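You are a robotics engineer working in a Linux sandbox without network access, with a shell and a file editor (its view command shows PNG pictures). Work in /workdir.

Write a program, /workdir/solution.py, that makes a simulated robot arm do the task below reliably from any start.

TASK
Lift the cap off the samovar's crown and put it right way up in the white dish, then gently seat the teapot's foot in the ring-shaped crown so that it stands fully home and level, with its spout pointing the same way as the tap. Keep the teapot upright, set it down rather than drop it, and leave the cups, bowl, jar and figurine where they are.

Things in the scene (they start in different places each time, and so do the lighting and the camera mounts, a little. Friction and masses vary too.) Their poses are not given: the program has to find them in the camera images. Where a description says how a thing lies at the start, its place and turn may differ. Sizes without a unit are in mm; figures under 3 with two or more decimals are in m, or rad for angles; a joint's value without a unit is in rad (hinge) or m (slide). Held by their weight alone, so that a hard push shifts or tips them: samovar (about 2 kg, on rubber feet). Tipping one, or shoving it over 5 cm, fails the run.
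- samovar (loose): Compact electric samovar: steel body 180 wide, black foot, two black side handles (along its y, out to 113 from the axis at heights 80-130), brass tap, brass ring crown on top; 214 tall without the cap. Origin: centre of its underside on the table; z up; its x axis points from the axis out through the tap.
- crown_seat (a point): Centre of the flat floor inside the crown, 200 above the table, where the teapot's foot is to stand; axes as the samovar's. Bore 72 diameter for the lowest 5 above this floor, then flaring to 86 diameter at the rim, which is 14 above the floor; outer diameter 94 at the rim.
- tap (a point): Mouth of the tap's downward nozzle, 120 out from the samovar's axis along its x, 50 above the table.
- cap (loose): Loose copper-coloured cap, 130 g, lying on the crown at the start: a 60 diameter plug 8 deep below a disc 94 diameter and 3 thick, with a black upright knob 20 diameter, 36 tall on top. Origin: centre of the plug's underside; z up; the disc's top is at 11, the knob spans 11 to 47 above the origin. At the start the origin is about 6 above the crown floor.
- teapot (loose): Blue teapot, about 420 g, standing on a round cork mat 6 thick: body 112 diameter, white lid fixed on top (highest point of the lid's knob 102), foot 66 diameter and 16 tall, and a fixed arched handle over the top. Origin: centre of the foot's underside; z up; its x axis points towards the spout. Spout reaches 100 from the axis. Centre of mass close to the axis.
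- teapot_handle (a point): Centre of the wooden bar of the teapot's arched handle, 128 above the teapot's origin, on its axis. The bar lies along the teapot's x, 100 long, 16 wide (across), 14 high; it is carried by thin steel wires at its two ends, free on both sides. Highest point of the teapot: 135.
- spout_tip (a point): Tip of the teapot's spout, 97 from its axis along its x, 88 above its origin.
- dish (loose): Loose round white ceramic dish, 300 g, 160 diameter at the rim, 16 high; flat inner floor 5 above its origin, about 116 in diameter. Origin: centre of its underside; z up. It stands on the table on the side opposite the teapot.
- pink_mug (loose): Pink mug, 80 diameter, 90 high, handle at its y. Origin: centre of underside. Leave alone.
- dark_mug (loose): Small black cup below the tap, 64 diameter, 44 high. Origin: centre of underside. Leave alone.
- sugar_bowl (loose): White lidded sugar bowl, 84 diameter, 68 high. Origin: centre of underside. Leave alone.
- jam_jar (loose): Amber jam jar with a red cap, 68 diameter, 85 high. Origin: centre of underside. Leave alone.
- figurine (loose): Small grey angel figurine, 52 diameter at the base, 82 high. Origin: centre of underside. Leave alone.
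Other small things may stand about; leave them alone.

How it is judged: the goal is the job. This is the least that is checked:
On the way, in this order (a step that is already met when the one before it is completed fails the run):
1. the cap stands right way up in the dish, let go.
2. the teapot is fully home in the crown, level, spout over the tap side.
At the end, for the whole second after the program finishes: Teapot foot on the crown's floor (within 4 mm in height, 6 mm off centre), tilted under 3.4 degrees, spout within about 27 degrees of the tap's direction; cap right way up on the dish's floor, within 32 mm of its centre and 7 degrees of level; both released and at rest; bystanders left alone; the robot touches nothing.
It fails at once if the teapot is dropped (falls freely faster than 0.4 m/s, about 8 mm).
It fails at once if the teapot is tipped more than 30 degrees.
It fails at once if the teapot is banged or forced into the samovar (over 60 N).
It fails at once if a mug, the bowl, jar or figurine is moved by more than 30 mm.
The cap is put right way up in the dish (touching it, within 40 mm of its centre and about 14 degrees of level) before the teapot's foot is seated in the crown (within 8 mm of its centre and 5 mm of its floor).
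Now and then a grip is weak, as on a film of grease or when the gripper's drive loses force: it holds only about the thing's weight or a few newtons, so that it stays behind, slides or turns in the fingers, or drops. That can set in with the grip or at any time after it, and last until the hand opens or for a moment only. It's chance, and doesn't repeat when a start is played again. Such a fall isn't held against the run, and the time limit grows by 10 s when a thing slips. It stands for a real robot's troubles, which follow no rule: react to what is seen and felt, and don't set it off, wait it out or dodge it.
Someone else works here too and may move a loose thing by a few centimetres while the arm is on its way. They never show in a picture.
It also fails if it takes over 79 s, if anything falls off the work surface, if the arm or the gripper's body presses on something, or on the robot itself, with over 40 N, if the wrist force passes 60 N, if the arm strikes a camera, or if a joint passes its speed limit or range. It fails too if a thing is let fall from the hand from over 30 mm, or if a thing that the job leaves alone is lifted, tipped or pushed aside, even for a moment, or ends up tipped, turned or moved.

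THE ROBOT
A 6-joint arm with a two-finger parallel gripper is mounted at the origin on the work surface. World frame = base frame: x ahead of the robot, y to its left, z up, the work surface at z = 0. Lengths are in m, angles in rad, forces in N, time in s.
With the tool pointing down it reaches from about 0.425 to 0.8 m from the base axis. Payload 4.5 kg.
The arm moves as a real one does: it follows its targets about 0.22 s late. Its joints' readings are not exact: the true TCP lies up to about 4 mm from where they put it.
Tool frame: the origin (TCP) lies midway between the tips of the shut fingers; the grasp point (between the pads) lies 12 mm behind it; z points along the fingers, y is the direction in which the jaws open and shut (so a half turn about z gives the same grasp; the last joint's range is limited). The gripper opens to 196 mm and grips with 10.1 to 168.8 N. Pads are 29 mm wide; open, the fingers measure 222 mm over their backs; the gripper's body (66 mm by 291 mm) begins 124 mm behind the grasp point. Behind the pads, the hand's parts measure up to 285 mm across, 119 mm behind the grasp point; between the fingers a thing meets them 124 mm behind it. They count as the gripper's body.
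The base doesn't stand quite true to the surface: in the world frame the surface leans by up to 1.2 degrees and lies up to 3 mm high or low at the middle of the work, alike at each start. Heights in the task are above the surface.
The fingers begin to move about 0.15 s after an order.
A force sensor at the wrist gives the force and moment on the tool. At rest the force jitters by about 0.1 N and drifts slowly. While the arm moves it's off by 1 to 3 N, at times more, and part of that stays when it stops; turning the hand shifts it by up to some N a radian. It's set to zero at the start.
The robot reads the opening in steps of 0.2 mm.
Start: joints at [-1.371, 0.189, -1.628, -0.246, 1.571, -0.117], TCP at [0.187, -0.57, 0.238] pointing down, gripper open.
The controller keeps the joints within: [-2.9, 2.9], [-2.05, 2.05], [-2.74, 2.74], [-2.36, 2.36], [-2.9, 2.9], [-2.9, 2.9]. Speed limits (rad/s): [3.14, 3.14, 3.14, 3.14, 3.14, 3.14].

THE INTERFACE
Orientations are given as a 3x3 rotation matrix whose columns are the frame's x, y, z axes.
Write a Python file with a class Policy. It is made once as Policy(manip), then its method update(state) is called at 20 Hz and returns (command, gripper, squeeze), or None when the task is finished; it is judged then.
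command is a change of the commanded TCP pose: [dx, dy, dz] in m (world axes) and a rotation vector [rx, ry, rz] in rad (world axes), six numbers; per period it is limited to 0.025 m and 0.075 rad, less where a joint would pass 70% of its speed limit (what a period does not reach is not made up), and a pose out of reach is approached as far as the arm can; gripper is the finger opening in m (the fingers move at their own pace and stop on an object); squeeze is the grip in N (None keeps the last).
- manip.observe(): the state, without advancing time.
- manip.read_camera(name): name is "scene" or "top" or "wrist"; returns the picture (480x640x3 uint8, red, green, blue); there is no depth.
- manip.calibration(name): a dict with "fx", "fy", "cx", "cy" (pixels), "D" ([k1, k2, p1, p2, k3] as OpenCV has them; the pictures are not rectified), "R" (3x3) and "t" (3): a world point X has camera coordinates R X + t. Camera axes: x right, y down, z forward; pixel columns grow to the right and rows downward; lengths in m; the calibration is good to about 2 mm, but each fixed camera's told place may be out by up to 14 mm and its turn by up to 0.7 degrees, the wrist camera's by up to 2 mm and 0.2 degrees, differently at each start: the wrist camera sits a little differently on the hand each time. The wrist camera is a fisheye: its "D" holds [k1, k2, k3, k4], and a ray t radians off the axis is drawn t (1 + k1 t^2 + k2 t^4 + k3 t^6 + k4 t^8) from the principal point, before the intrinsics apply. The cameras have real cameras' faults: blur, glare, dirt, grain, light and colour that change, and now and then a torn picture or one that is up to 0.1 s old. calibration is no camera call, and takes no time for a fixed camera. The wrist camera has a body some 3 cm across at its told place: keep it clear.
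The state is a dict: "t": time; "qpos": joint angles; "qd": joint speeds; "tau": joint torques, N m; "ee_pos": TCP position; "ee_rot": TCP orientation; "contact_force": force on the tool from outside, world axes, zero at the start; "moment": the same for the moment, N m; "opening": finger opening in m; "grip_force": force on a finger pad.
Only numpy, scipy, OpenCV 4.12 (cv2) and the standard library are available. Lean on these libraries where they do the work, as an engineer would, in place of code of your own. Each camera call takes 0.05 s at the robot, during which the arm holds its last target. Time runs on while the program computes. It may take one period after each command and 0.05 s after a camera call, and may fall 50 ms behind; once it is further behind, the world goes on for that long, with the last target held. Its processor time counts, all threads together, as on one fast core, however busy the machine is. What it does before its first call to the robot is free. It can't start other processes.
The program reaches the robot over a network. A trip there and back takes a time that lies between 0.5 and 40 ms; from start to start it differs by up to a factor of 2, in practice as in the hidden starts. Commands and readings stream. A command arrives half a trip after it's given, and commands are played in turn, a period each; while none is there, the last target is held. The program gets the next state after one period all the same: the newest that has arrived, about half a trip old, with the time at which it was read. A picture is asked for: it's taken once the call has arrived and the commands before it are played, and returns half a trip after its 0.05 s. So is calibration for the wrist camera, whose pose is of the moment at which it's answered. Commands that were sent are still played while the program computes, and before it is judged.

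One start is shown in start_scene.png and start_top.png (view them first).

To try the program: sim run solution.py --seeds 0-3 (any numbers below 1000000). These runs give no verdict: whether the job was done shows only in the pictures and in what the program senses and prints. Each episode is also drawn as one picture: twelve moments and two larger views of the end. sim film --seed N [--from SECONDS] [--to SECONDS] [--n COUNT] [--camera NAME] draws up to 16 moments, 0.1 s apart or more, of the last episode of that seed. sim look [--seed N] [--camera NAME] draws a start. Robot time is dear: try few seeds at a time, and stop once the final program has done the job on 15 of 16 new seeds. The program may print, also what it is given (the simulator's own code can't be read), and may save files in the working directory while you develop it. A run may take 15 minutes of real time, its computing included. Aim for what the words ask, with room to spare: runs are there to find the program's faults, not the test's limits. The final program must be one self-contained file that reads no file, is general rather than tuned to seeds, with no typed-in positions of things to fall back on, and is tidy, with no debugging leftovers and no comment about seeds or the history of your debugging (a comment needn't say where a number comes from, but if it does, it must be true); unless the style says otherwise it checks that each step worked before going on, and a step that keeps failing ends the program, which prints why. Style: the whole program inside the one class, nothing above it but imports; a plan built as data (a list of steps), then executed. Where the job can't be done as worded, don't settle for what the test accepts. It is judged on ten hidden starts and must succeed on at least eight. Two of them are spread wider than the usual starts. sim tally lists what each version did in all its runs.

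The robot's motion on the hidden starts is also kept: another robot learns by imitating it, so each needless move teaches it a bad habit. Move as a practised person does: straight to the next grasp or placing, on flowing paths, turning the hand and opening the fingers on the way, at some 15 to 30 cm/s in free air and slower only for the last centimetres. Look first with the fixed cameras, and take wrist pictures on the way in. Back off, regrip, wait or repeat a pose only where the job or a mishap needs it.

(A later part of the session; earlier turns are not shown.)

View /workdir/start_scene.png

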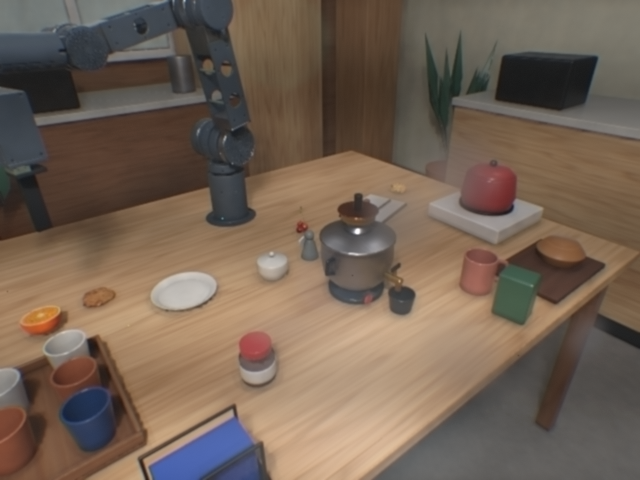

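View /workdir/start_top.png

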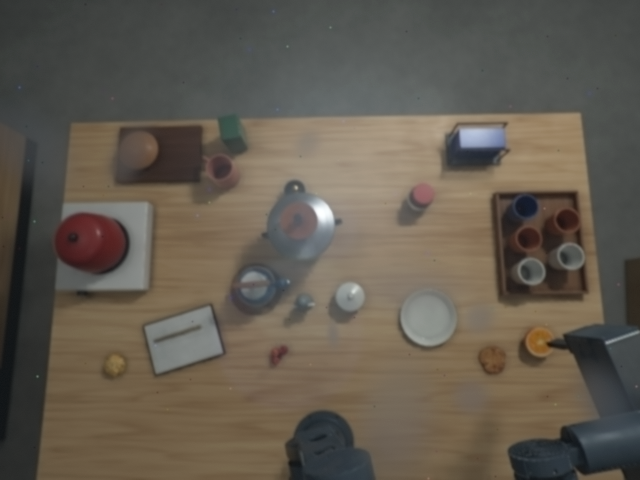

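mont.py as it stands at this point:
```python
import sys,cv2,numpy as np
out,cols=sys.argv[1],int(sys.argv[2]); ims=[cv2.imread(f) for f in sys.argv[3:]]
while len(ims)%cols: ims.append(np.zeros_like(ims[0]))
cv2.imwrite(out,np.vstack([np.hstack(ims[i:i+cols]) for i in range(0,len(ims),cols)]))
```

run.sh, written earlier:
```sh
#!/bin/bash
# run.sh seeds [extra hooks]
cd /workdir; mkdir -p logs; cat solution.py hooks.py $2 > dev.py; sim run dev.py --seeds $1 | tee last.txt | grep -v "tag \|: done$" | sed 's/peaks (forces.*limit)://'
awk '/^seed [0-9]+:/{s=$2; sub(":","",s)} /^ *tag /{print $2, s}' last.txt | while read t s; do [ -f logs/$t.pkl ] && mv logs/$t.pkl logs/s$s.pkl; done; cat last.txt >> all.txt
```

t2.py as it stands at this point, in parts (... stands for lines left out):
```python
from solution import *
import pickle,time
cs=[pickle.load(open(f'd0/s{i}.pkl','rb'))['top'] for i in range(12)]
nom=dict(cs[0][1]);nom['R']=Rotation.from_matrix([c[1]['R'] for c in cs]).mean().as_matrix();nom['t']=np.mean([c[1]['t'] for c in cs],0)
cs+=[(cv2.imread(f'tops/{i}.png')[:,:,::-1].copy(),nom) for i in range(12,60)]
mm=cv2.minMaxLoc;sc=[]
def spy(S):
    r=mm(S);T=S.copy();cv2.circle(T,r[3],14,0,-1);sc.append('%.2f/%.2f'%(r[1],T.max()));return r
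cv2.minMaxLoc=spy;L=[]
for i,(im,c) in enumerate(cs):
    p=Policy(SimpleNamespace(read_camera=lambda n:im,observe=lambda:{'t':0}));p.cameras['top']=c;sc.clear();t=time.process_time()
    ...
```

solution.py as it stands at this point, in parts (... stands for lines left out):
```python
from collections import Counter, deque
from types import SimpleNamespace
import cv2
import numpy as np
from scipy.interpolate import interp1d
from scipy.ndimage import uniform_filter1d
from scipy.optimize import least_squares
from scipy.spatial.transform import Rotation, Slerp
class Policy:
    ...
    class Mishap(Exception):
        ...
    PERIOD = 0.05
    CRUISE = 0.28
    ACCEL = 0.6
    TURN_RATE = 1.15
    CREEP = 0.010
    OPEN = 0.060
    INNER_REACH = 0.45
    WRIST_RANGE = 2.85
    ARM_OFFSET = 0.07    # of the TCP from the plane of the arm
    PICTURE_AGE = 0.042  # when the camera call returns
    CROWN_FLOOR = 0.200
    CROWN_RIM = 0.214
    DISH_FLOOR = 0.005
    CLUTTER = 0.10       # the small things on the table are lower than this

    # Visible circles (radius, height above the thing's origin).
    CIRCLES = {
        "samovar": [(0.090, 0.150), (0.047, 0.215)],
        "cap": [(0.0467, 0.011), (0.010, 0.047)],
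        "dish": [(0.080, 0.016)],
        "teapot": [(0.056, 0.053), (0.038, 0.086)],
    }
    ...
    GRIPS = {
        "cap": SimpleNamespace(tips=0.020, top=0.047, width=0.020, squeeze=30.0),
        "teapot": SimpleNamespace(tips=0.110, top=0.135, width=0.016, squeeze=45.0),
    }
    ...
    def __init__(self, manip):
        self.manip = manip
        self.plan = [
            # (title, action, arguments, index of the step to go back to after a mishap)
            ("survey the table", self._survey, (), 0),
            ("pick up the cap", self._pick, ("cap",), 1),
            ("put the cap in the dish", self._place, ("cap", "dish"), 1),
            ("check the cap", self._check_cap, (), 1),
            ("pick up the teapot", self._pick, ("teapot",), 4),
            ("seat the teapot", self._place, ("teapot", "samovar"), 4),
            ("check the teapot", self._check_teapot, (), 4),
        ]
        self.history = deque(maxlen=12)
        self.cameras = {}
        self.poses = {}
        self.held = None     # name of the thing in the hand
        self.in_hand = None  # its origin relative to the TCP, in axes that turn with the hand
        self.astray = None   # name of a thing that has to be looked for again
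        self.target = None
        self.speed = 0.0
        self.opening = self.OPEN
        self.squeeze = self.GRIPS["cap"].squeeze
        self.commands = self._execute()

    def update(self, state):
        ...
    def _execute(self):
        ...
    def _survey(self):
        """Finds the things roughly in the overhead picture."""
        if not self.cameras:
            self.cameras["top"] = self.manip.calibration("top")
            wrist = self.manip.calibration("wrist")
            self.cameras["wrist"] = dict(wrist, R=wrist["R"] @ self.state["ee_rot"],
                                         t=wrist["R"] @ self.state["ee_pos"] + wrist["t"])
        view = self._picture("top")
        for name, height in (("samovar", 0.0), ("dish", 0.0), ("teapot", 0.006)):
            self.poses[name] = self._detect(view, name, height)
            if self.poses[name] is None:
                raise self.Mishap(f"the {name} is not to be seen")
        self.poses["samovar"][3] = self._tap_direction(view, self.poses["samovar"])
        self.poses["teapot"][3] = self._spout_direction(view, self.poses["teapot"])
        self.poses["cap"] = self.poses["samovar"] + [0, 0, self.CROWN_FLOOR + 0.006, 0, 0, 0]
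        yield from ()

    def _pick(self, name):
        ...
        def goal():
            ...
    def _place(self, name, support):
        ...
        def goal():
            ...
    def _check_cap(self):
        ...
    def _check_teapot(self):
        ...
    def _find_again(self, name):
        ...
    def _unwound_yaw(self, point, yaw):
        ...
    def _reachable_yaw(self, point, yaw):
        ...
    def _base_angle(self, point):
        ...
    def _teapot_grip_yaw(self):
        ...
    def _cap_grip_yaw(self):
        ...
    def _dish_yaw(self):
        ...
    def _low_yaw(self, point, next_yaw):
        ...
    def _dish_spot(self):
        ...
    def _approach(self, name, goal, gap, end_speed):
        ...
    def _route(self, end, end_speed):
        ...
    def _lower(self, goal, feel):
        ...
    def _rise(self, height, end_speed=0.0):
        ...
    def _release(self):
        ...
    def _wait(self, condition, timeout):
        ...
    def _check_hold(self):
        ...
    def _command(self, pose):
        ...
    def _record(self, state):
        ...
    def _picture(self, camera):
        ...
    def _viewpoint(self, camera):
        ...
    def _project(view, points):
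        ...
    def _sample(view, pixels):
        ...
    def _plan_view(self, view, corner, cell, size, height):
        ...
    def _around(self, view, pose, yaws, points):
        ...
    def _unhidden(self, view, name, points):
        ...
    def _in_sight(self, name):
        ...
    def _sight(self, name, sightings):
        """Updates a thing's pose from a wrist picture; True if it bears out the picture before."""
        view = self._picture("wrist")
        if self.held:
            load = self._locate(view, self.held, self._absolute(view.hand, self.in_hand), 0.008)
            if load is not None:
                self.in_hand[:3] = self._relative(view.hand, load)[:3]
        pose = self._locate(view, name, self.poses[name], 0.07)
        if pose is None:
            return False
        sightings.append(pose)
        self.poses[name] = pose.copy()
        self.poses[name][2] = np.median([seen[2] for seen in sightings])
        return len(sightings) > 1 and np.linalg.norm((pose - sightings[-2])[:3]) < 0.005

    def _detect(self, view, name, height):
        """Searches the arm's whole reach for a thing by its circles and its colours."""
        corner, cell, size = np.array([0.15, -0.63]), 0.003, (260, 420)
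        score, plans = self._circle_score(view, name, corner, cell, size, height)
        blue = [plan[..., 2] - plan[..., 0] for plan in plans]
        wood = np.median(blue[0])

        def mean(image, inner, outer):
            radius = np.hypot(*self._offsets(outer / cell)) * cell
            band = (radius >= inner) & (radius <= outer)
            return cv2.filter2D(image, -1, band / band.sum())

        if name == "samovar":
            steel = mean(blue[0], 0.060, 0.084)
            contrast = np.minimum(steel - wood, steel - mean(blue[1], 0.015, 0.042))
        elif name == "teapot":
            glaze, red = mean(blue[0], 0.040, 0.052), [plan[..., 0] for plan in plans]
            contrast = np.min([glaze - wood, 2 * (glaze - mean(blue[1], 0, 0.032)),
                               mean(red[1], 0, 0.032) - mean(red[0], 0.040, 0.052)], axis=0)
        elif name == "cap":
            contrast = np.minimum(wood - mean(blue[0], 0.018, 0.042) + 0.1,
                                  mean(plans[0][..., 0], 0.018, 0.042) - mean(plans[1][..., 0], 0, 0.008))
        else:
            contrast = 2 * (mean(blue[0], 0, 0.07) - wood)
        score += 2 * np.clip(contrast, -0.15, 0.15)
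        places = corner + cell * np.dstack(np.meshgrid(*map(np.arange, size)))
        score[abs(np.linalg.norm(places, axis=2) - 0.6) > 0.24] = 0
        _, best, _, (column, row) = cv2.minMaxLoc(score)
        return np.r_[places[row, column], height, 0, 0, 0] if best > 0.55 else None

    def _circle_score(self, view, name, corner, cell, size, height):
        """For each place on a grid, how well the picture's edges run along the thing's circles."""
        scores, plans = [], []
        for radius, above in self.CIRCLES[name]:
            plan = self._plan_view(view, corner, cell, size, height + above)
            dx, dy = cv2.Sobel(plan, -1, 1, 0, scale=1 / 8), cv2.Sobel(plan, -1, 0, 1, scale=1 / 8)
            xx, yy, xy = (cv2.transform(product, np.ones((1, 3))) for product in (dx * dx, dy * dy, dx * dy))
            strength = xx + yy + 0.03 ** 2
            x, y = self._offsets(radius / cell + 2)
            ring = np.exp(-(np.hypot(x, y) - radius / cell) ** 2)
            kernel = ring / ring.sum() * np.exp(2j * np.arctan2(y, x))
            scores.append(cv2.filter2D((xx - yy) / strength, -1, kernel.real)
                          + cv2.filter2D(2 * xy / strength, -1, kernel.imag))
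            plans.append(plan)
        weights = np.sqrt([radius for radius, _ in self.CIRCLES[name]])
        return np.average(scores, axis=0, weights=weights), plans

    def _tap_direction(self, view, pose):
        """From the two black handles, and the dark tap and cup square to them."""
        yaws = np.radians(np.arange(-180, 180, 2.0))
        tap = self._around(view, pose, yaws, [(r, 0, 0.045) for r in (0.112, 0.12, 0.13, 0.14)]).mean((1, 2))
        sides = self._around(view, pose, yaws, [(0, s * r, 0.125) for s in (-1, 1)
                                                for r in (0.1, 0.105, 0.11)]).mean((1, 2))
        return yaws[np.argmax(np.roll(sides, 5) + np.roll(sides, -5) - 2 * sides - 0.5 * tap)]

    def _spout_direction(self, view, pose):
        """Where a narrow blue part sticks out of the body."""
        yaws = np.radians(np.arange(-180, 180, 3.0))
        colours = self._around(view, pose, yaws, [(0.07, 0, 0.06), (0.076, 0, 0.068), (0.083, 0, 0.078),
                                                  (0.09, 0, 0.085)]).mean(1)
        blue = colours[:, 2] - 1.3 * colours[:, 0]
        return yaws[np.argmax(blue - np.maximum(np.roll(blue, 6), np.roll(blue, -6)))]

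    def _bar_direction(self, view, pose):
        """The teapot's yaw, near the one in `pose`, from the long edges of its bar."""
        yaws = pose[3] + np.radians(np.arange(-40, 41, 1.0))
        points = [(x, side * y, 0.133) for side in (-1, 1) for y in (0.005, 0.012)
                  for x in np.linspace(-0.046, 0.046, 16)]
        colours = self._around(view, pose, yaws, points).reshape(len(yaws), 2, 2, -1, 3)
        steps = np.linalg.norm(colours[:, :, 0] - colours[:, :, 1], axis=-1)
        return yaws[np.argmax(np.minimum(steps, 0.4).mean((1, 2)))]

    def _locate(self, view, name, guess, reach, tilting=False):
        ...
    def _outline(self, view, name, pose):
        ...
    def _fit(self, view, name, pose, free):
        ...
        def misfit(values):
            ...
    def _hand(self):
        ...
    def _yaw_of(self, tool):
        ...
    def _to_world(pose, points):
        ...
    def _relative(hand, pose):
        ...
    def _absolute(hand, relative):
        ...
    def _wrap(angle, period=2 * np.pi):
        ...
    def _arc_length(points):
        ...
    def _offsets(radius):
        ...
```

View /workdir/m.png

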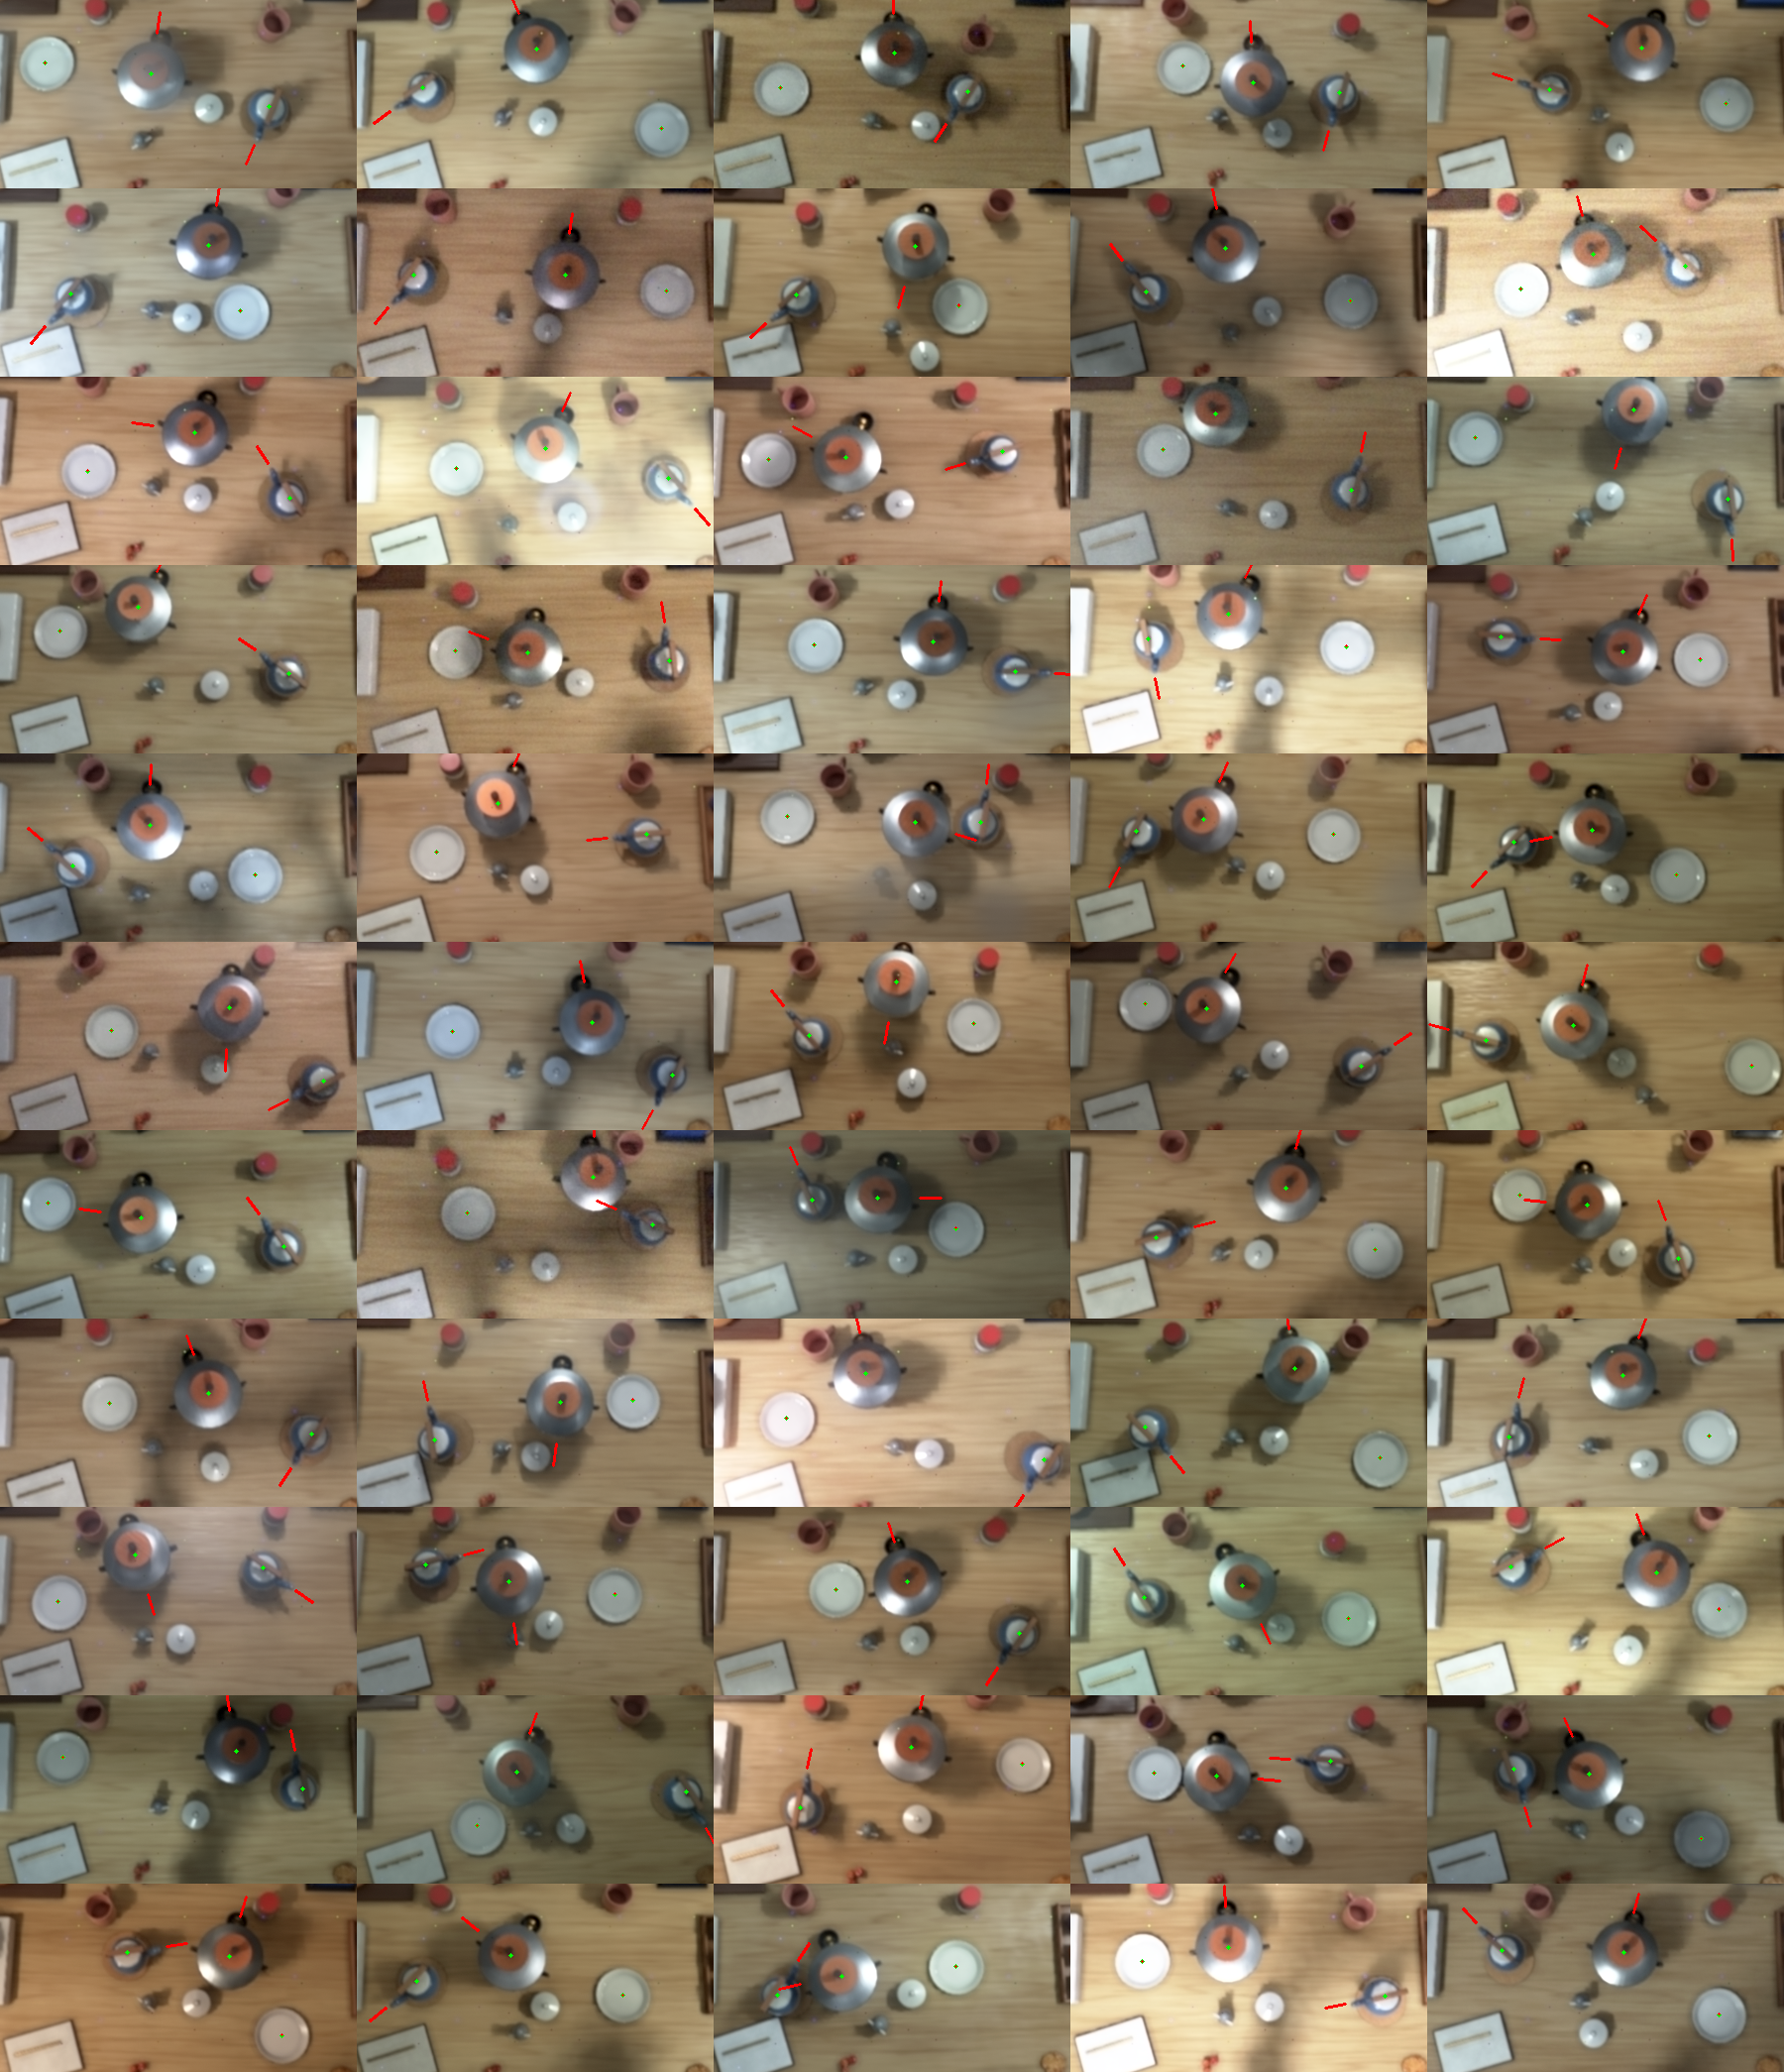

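```bash
cd /workdir; cat > ed.py <<'E'
import re
def rep(a,b):
    s=open('/workdir/solution.py').read(); assert s.count(a)==1,(s.count(a),a); open('/workdir/solution.py','w').write(s.replace(a,b))
def fn(name,body):
    s=open('/workdir/solution.py').read(); m=re.search(r'    def %s\(.*?(?=\n    (def |@|# ---))'%name,s,re.S)
    open('/workdir/solution.py','w').write(s[:m.start()]+(body.strip('\n')+'\n'+s[m.end():] if body else s[m.end()+1:]))
E
python3 - <<'E'
from ed import *
fn('_tap_direction','''
    def _tap_direction(self, view, pose):
        """From the black cup under the tap and the two black handles square to it."""
        yaws = np.radians(np.arange(-180, 180, 2.0))

        def darkness(points, beside):
            shade = self._around(view, pose, yaws, points).mean((1, 2))
            return np.minimum(np.roll(shade, beside), np.roll(shade, -beside)) - shade

        cup = darkness([(x, y, 0.044) for x in (0.125, 0.132, 0.14) for y in (-0.018, -0.01, 0.01, 0.018)], 13)
        handles = sum(darkness([(0, side * y, 0.125) for y in (0.104, 0.11)], 5) for side in (-1, 1))
        return yaws[np.argmax(cup + 0.5 * handles)]
''')
E
python3 t2.py | cut -d' ' -f1,6- | cut -d']' -f1 | awk '{printf "%s:%s ",$1,$NF}'; python3 mont.py m.png 2 tops/39.png tops/34.png
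```

View /workdir/m.png

```text
0:-0.14 1:0.42 2:0.07 3:0.07 4:-0.38 5:-0.17 6:-0.1 7:-0.24 8:0.28 9:0.24 10:-0.31 11:-0.42 12:-0.28 13:-0.17 14:-0.31 15:-0.42 16:-0.14 17:-0.14 18:-0.42 19:-0.38 20:0.03 21:-0.31 22:-0.42 23:-0.38 24:0. 25:-0.1 26:0.17 27:-0.17 28:-0.45 29:-0.21 30:0.1 31:-0.03 32:-0.14 33:-0.24 34:0.14 35:0.35 36:-0.07 37:0.21 38:-1.26 39:'0.51/0.48' 40:-0.38 41:0.28 42:0.17 43:0.31 44:0.45 45:0.31 46:0.14 47:-0.31 48:-0.21 49:0.14 50:0.45 51:-0.24 52:-0.42 53:0.42 54:0.07 55:-0.24 56:0.24 57:-0.14 58:0. 59:-0.07
```

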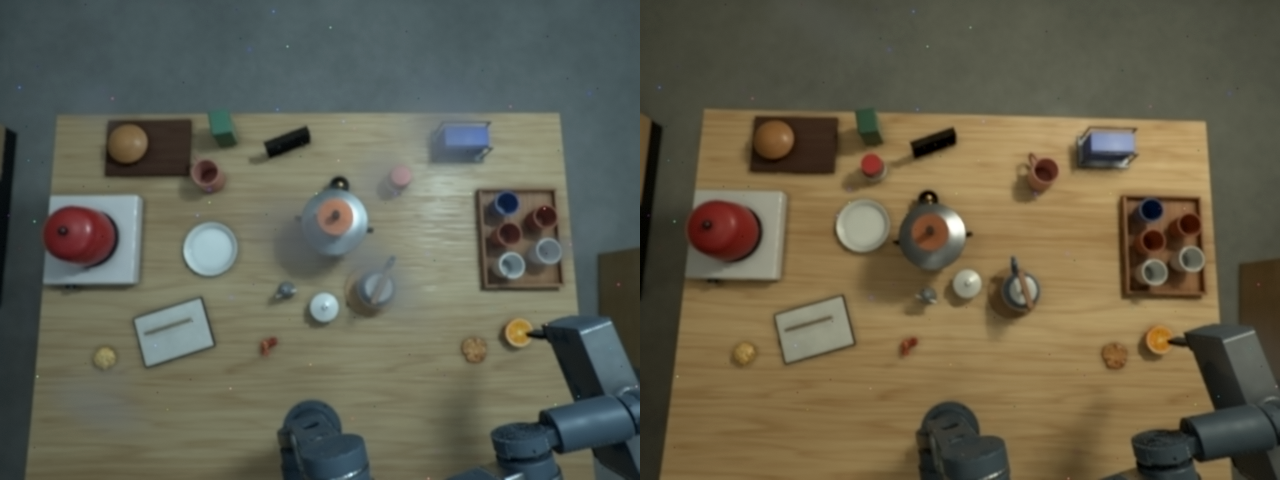

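```bash
cd /workdir; for s in $(seq 60 119); do f=$(sim look --seed $s --camera top | awk '{print $2}'); mv $f tops/$s.png; done; sed -i 's/range(12,60)/range(12,120)/' t2.py; python3 - <<'E'
from ed import *
rep('''            strength = xx + yy + 0.03 ** 2
''','''            strength = xx + yy + np.clip(0.4 * cv2.blur(xx + yy, (21, 21)), 0.012 ** 2, 0.03 ** 2)
''')
rep('''[glaze - wood, 2 * (glaze - mean(blue[1], 0, 0.032)),
                               mean(red[1], 0, 0.032) - mean(red[0], 0.040, 0.052)]''','''[glaze - wood, 0.1 + glaze - mean(blue[1], 0, 0.032),
                               mean(red[1], 0, 0.032) - mean(red[0], 0.040, 0.052),
                               mean(red[0], 0.080, 0.100) - mean(red[0], 0.040, 0.052)]''')
rep('''        _, best, _, (column''','''        if name in ("dish", "teapot"):
            outward = places - self.poses["samovar"][:2]
            score[np.linalg.norm(outward, axis=2) < 0.13] = 0
            if name == "teapot":
                score[outward[..., 1] * (self.poses["dish"] - self.poses["samovar"])[1] > 0] = 0
        _, best, _, (column''')
rep('best > 0.55','best > 0.45')
fn('_tap_direction','''
    def _direction(self, view, name):
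        """Adds a picture's votes on where the tap or the spout points; returns the best yaw."""
        yaws = np.radians(np.arange(-180, 180, 2.0))

        def stands_out(points, tint, beside):
            value = self._around(view, name, self.poses[name], yaws, points).mean(1) @ tint
            return np.nan_to_num(value - np.maximum(np.roll(value, beside), np.roll(value, -beside)))

        if name == "teapot":
            spout = [(0.070, 0, 0.060), (0.076, 0, 0.068), (0.083, 0, 0.078), (0.090, 0, 0.085)]
            votes = stands_out(spout, [-1.3, 0, 1], 9)
        else:
            # The black cup under the tap, and the black handles square to it.
            black = np.full(3, -1 / 3)
            cup = [(x, y, 0.044) for x in (0.125, 0.132, 0.14) for y in (-0.018, -0.012, 0.012, 0.018)]
            handles = [stands_out([(0, side * 0.104, 0.125), (0, side * 0.11, 0.125)], black, 5) for side in (-1, 1)]
            votes = stands_out(cup, black, 13) + 0.5 * np.clip(handles, 0, 0.4).sum(0)
        self.votes[name] = 0.8 * self.votes.get(name, 0) + np.maximum(votes, 0)
        return yaws[np.argmax(self.votes[name])]
''')
fn('_spout_direction','')
fn('_around','''
    def _around(self, view, name, pose, yaws, points):
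        """Colours at a thing's points for each yaw that it might have; NaN where hidden."""
        turns = Rotation.from_euler("z", yaws[:, None]).as_matrix()
        points = pose[:3] + np.asarray(points) @ turns.transpose(0, 2, 1)
        colours = self._sample(view, self._project(view, points))
        colours[~self._unhidden(view, name, points.reshape(-1, 3)).reshape(len(yaws), -1)] = np.nan
        return colours
''')
rep('self._around(view, pose, yaws, points).reshape','self._around(view, "teapot", pose, yaws, points).reshape')
rep('np.minimum(steps, 0.4).mean((1, 2))','np.nansum(np.minimum(steps, 0.4), axis=(1, 2))')
rep('''        self.poses["samovar"][3] = self._tap_direction(view, self.poses["samovar"])
        self.poses["teapot"][3] = self._spout_direction(view, self.poses["teapot"])
''','''        for name in ("samovar", "teapot"):
            self.poses[name][3] = self._direction(view, name)
''')
rep('''        self.poses = {}
''','''        self.poses = {}
        self.votes = {}
''')
E
python3 t2.py > o.txt; grep not o.txt; for c in 2 3 4; do awk -v c=$c '{split($c,a,"/");print a[1]-a[2],$1,$c}' o.txt | sort -g | head -5 | tr '\n' ';'; echo; done;  cut -d' ' -f1,6- o.txt| cut -d']' -f1 | awk '$NF>.46||$NF<-.46{printf "%s:%s ",$1,$NF}'; python3 -c "
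import cv2;m=cv2.imread('m.png');cv2.imwrite('m.png',cv2.resize(m[190*12:],None,fx=.75,fy=.75))"; ./run.sh 0-1
```

View /workdir/m.png

```text
0.26 116 0.97/0.71;0.28 44 1.03/0.75;0.33 0 0.89/0.56;0.37 2 0.99/0.62;0.38 89 1.06/0.68;
0.02 71 1.05/1.03;0.11 76 1.15/1.04;0.13 8 1.14/1.01;0.15 44 1.13/0.98;0.15 67 1.15/1.00;
0.2 11 0.77/0.57;0.32 74 0.88/0.56;0.34 47 0.90/0.56;0.35 39 0.69/0.34;0.35 41 0.85/0.50;
38:-1.26 
bash: ./run.sh: Permission denied
```

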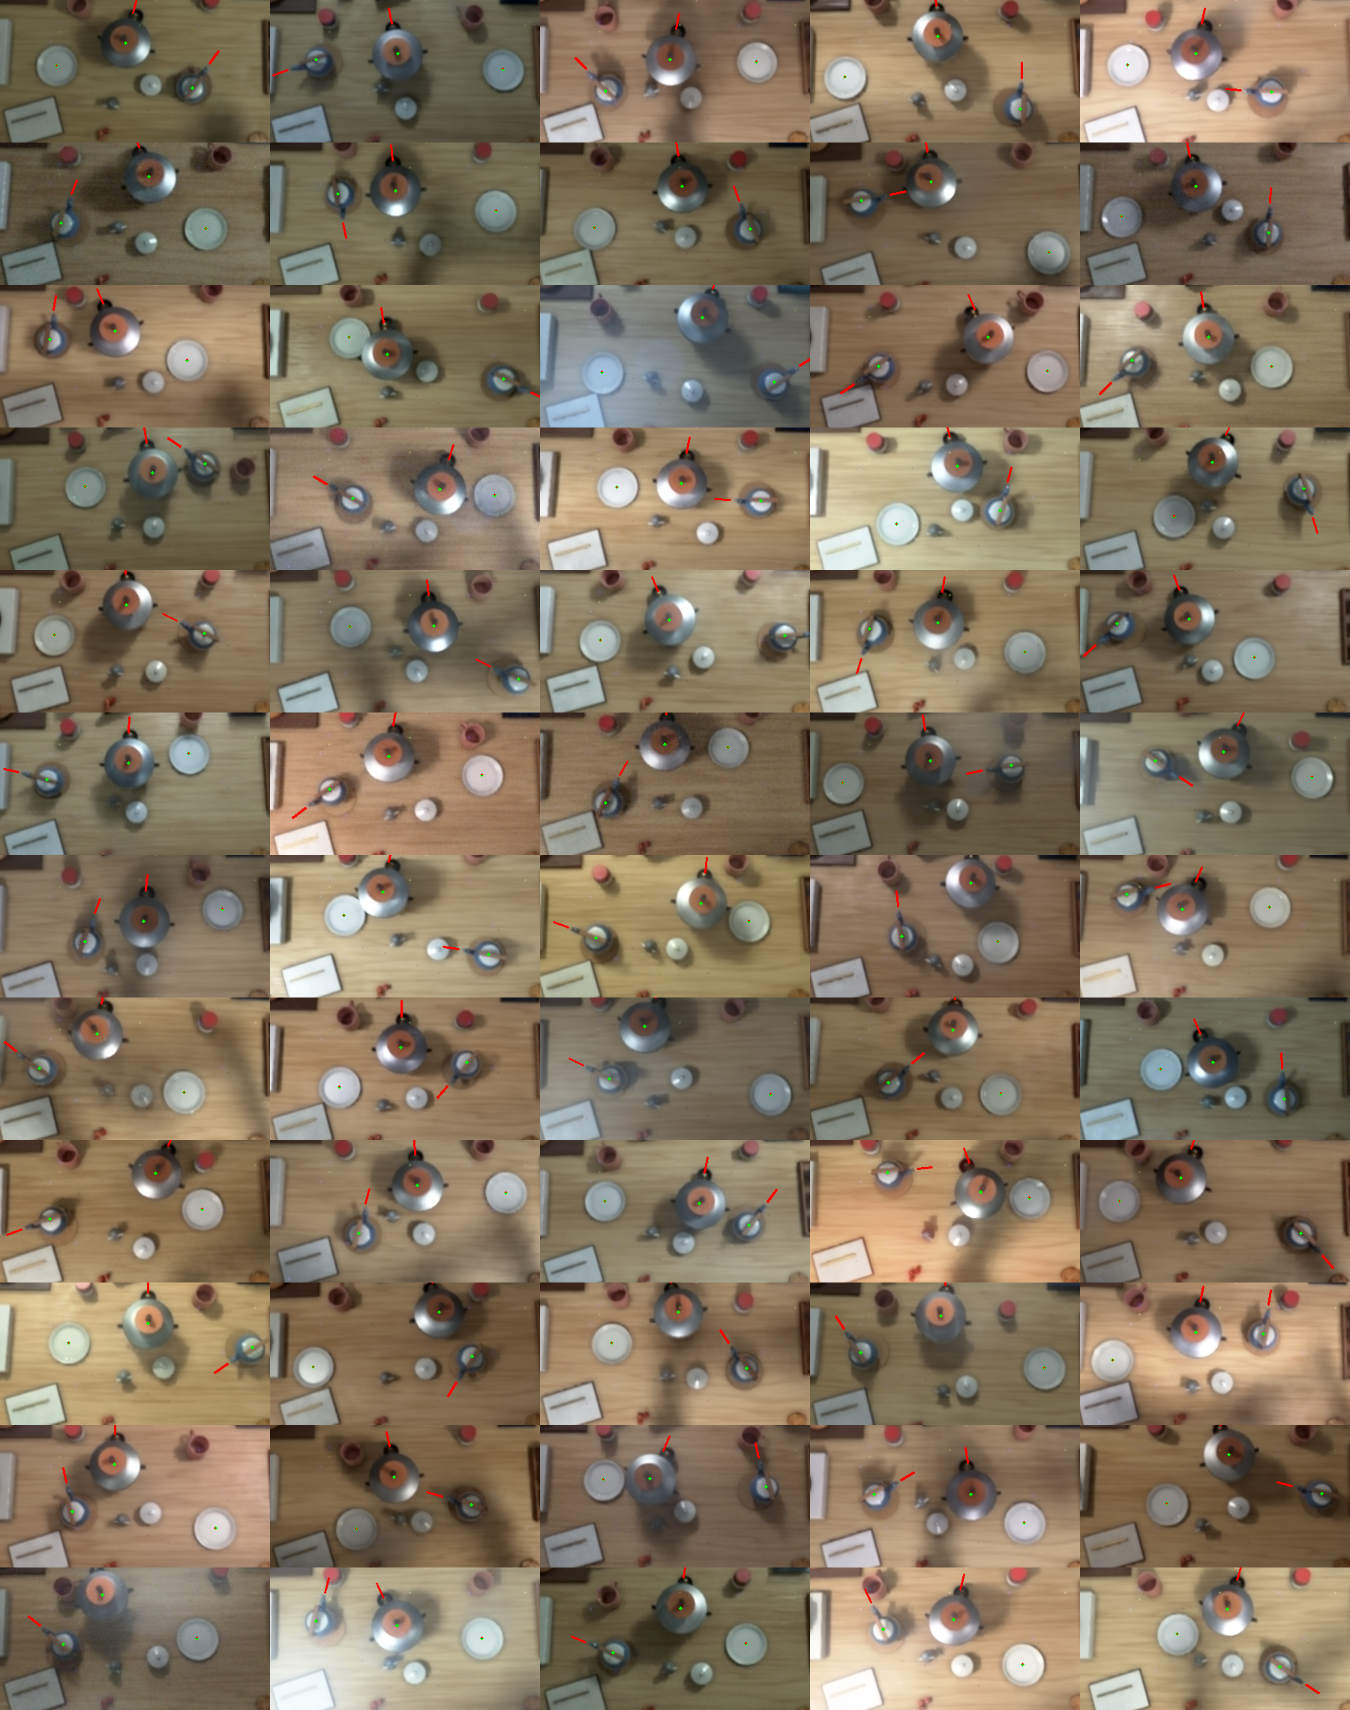

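```bash
cd /workdir; chmod +x run.sh; sed -i "s|sc.append('%.2f/%.2f'%(r\[1\],T.max()))|sc.append('%.2f/%.2f/%.2f,%.2f'%(r[1],T.max(),.15+.003*mm(T)[3][0],-.63+.003*mm(T)[3][1]))|" t2.py; python3 t2.py | grep -E "^(71|76|8|44|67|91|116|11) "
python3 - <<'E'
from ed import *
rep('''        self.poses[name][2] = np.median([seen[2] for seen in sightings])
''','''        self.poses[name][2] = np.median([seen[2] for seen in sightings])
        if name == "cap" and pose[2] > self.CROWN_FLOOR - 0.01:
            self.poses["samovar"][:3] = self.poses["cap"][:3] - [0, 0, self.CAP_SEAT]
            self.poses["samovar"][3] = self._direction(view, "samovar")
        if name == "teapot" and np.cos(self._direction(view, name) - pose[3]) < -0.9:
            self.poses[name][3] += np.pi
            raise self.Mishap("the spout is at the bar's other end")
''')
rep('''self.CROWN_FLOOR + 0.006, 0''','self.CAP_SEAT, 0')
rep('''    CROWN_RIM = 0.214
''','''    CROWN_RIM = 0.214
    CAP_SEAT = 0.206
''')
E
./run.sh 0-1
```

```text
8 1.08/0.39/0.83,0.14 1.14/1.01/0.45,0.26 1.01/0.47/0.25,0.42 0.15 [0.58 0.05 0.28] [ 0.45 -0.32  0.  ] [0.46 0.27 0.66]
11 1.00/0.51/0.58,-0.59 1.18/0.85/0.46,-0.36 0.77/0.57/0.36,-0.08 0.16 [ 0.54 -0.01 -0.42] [0.5  0.26 0.  ] [ 0.46 -0.35 -2.48]
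44 1.03/0.75/0.51,0.60 1.13/0.98/0.49,0.31 0.94/0.44/0.22,0.41 0.15 [0.53 0.02 0.45] [ 0.45 -0.28  0.  ] [0.5  0.3  0.59]
67 1.07/0.47/0.53,0.62 1.15/1.00/0.44,-0.26 0.93/0.44/0.44,-0.55 0.14 [ 0.58 -0.02  0.14] [0.44 0.33 0.  ] [ 0.44 -0.27  0.35]
71 0.96/0.50/0.53,0.56 1.05/1.03/0.41,-0.36 1.05/0.41/0.44,-0.07 0.15 [0.5  0.07 0.14] [0.58 0.23 0.  ] [ 0.41 -0.35 -2.02]
76 1.03/0.55/0.54,-0.53 1.15/1.04/0.48,0.21 1.00/0.57/0.56,0.62 0.15 [ 0.52 -0.11 -0.31] [ 0.52 -0.34  0.  ] [0.5  0.2  1.08]
91 1.08/0.48/0.55,0.53 1.14/0.96/0.39,-0.31 0.94/0.42/0.45,-0.23 0.14 [ 0.61  0.09 -0.17] [0.54 0.25 0.  ] [ 0.39 -0.3   1.4 ]
116 0.97/0.71/0.54,0.62 1.20/0.76/0.54,0.32 0.78/0.36/0.74,0.29 0.14 [0.53 0.04 0.45] [ 0.5  -0.29  0.  ] [ 0.56  0.34 -0.24]
seed 0: ran (23.48 s, 0.16 s of it while the program computed)
   {'wrist_N': 6.47, 'joint_speed': 0.34}
  printed:
      touch True [ 0.5427  0.1648 -1.8368  0.0159] inhand [-0.0009 -0.0016 -0.0194 -0.    ]
      touch True [-0.2396 -1.8478  3.5149  2.5615] inhand [ 0.     -0.002  -0.1106  6.2832]
seed 1: ran (20.45 s, 0.14 s of it while the program computed)
   {'wrist_N': 11.28, 'joint_speed': 0.3}
  printed:
      touch True [ 0.769  -0.9967  4.134   0.0092] inhand [-0.0007 -0.0003 -0.0182  3.1416]
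      touch True [ 0.626  -0.1746  6.3774  0.0104] inhand [-0.0009  0.0001 -0.1118  3.1416]
seed 0 drawn, picture: /workdir/pics/film_15_0.png
seed 1 drawn, picture: /workdir/pics/film_15_1.png
2 run
```

```bash
cd /workdir; python3 - <<'E'
from ed import *
rep('''            contrast = 2 * (mean(blue[0], 0, 0.07) - wood)
''','''            light = plans[0][..., 2]
            contrast = np.minimum(2 * (mean(blue[0], 0.045, 0.075) - wood),
                                  mean(light, 0.045, 0.075) - mean(light, 0.085, 0.100))
''')
E
python3 t2.py > o.txt; awk '{split($3,a,"/");print a[1]-a[2],$1,$3}' o.txt | sort -g | head -4
cat > an.py <<'E'
import sys,pickle
from solution import *
np.set_printoptions(precision=1,suppress=True,linewidth=190)
L=pickle.load(open(f'logs/s{sys.argv[1]}.pkl','rb'))
if sys.argv[2]=='st':
    a,b=map(float,sys.argv[3:5]);k=int(sys.argv[5]) if len(sys.argv)>5 else 1
    for s in L['st'][::k]:
        if a<=s['t']<=b: print('%.2f'%s['t'],s['target'][:3]*1e3,s['ee_pos']*1e3,s['contact_force'],'%.1f %.1f'%(s['opening']*1e3,s['grip_force']))
else:
    p=Policy(None);ims={}
    for l in L['loc']:
        v=SimpleNamespace(**L['views'][l['v']])
        print(l['v'],'%.2f'%v.state['t'],l['name'],'hand',v.state['ee_pos']*1e3,'pose',l['pose'][:3]*1e3,np.degrees(l['pose'][3:]),'%.2f'%l['sup'],'' if l['ok'] else 'NO')
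        im=ims.setdefault(l['v'],v.raw[:,:,::-1].copy())
        for u in p._project(v,p._to_world(l['pose'],p._outline(v,l['name'],l['pose'])[0])): cv2.circle(im,tuple(np.round(u*8).astype(int)),5,(0,255,0) if l['ok'] else (0,0,255),-1,cv2.LINE_AA,3)
    sel=[int(a) for a in sys.argv[3:]] or list(ims);I=[cv2.putText(ims[k][70:340,140:500].copy(),str(k),(5,20),0,.7,(255,0,255),2) for k in sel]
    while len(I)%4:I.append(I[0]*0)
    cv2.imwrite('m.png',np.vstack([np.hstack(I[i:i+4]) for i in range(0,len(I),4)]))
E
python3 an.py 0 v; python3 an.py 1 v; grep done last.txt
```

View /workdir/m.png

View /workdir/pics/film_15_1.png

```text
0.37 71 1.05/0.68/0.28,0.40
0.39 47 1.14/0.75/0.50,-0.44
0.41 28 1.23/0.82/0.48,-0.61
0.42 3 1.11/0.69/0.29,0.36
1 3.42 cap hand [547.1  59.3 297.4] pose [542.8  71.4 195.2] [-8.  0.  0.] 0.37 NO
2 3.80 cap hand [551.7  68.5 264.6] pose [541.6  69.  206.7] [-8.  0.  0.] 0.59 
3 4.18 cap hand [546.1  68.9 259.1] pose [541.   69.1 205.4] [-8.  0.  0.] 0.54 
4 7.16 cap hand [609.3 391.8 166.6] pose [607.1 390.8 157.3] [-101.    0.    0.] 0.78 
4 7.16 dish hand [609.3 391.8 166.6] pose [598.2 393.2   7.6] [0. 0. 0.] 0.93 
5 7.54 cap hand [604.6 394.  105.3] pose [604.2 395.5  90.9] [-101.4    0.     0. ] 0.78 
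5 7.54 dish hand [604.6 394.  105.3] pose [596.9 393.2   4.7] [0. 0. 0.] 0.92 
6 10.22 cap hand [598.3 391.9  61.8] pose [597.5 393.6   7.7] [-101.4    0.     0. ] 0.52 
7 12.85 teapot hand [ 484.3 -163.2  244.9] pose [ 461.7 -252.2    7.9] [164.9   0.    0. ] 0.31 NO
8 13.22 teapot hand [ 469.2 -233.9  209.1] pose [ 461.4 -250.4   18.6] [159.   0.   0.] 0.44 NO
9 13.60 teapot hand [ 465.1 -250.1  163.7] pose [ 461.6 -251.3   10.6] [156.2   0.    0. ] 0.68 
10 13.97 teapot hand [ 462.7 -252.1  150.3] pose [ 461.4 -251.3   10.8] [156.2   0.    0. ] 0.69 
11 18.45 teapot hand [523.1   0.7 381. ] pose [521.1  -7.4 270.8] [335.7   0.    0. ] 0.41 NO
11 18.45 samovar hand [523.1   0.7 381. ] pose [538.6  65.2  18. ] [-10.   0.   0.] 0.23 NO
12 18.88 teapot hand [537.8  56.5 368.2] pose [537.9  50.9 261.4] [349.4   0.    0. ] 0.25 NO
12 18.88 samovar hand [537.8  56.5 368.2] pose [471.   67.1   0. ] [-10.   0.   0.] 0.00 NO
13 19.25 teapot hand [540.5  68.6 343.5] pose [540.   66.1 233.3] [350.1   0.    0. ] 0.30 NO
13 19.25 samovar hand [540.5  68.6 343.5] pose [483.   77.1   0. ] [-10.   0.   0.] 0.00 NO
14 19.62 teapot hand [540.6  69.1 334.9] pose [547.1  58.8 231.9] [350.1   0.    0. ] 0.26 NO
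14 19.62 samovar hand [540.6  69.1 334.9] pose [539.7  68.3   3.6] [-10.   0.   0.] 0.64 
15 20.00 teapot hand [539.7  69.2 336.3] pose [546.   58.9 229.6] [350.1   0.    0. ] 0.23 NO
15 20.00 samovar hand [539.7  69.2 336.3] pose [539.8  68.3   4.1] [-10.   0.   0.] 0.66 
16 22.18 teapot hand [539.3  68.4 377. ] pose [541.8  66.4 210.3] [350.4   0.5   0. ] 0.53 
1 3.34 cap hand [597.7   7.  295.6] pose [619.7  -0.6 205.7] [24.  0.  0.] 0.81 
2 3.71 cap hand [611.8   6.5 263.4] pose [619.   -2.1 205.4] [24.  0.  0.] 0.71 
3 6.92 cap hand [ 395.8 -333.   195.1] pose [ 398.4 -328.5  188.5] [77.  0.  0.] 0.97 
3 6.92 dish hand [ 395.8 -333.   195.1] pose [ 419. -274.    0.] [0. 0. 0.] 0.00 NO
4 7.29 cap hand [ 387.9 -343.3  119.1] pose [ 388.  -342.4  108.2] [76.3  0.   0. ] 0.92 
4 7.29 dish hand [ 387.9 -343.3  119.1] pose [ 400.  -361.5   -3.2] [0. 0. 0.] 1.00 
5 7.67 cap hand [ 394.1 -354.1   71.8] pose [ 392.6 -351.3   57.8] [76.3  0.   0. ] 0.92 
5 7.67 dish hand [ 394.1 -354.1   71.8] pose [ 399.9 -362.    -2.3] [0. 0. 0.] 0.90 
6 9.53 cap hand [ 400.  -362.7   57.5] pose [ 401.1 -363.4    4.5] [76.3  0.   0. ] 0.66 
7 12.70 teapot hand [510.9 318.5 210.8] pose [526.6 323.   12.7] [124.7   0.    0. ] 0.60 
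8 13.07 teapot hand [520.7 329.2 168.2] pose [526.5 322.   14.2] [124.7   0.    0. ] 0.72 
9 16.24 teapot hand [587.  110.8 383.9] pose [585.1 121.2 270.3] [44.7  0.   0. ] 0.75 
9 16.24 samovar hand [587.  110.8 383.9] pose [620.   -6.4  -4. ] [24.  0.  0.] 0.57 
10 16.61 teapot hand [606.2  39.  377.1] pose [605.1  46.8 265. ] [27.9  0.   0. ] 0.71 
10 16.61 samovar hand [606.2  39.  377.1] pose [622.7   0.1  -2.9] [24.  0.  0.] 0.65 
11 16.98 teapot hand [619.1   2.3 360. ] pose [619.1   4.2 251.1] [24.2  0.   0. ] 0.68 
11 16.98 samovar hand [619.1   2.3 360. ] pose [621.3  -2.1  -4.5] [24.  0.  0.] 0.85 
12 19.14 teapot hand [620.6  -2.5 372.7] pose [622.7  -0.7 202.2] [23.5  1.  -0. ] 0.73 
    0.1 s: survey the table: done
    5.2 s: pick up the cap: done
    9.7 s: put the cap in the dish: done
    10.2 s: check the cap: done
    14.9 s: pick up the teapot: done
    21.2 s: seat the teapot: done
    22.2 s: check the teapot: done
    0.1 s: survey the table: done
    4.8 s: pick up the cap: done
    9.0 s: put the cap in the dish: done
    9.5 s: check the cap: done
    14.1 s: pick up the teapot: done
    18.2 s: seat the teapot: done
    19.1 s: check the teapot: done
```

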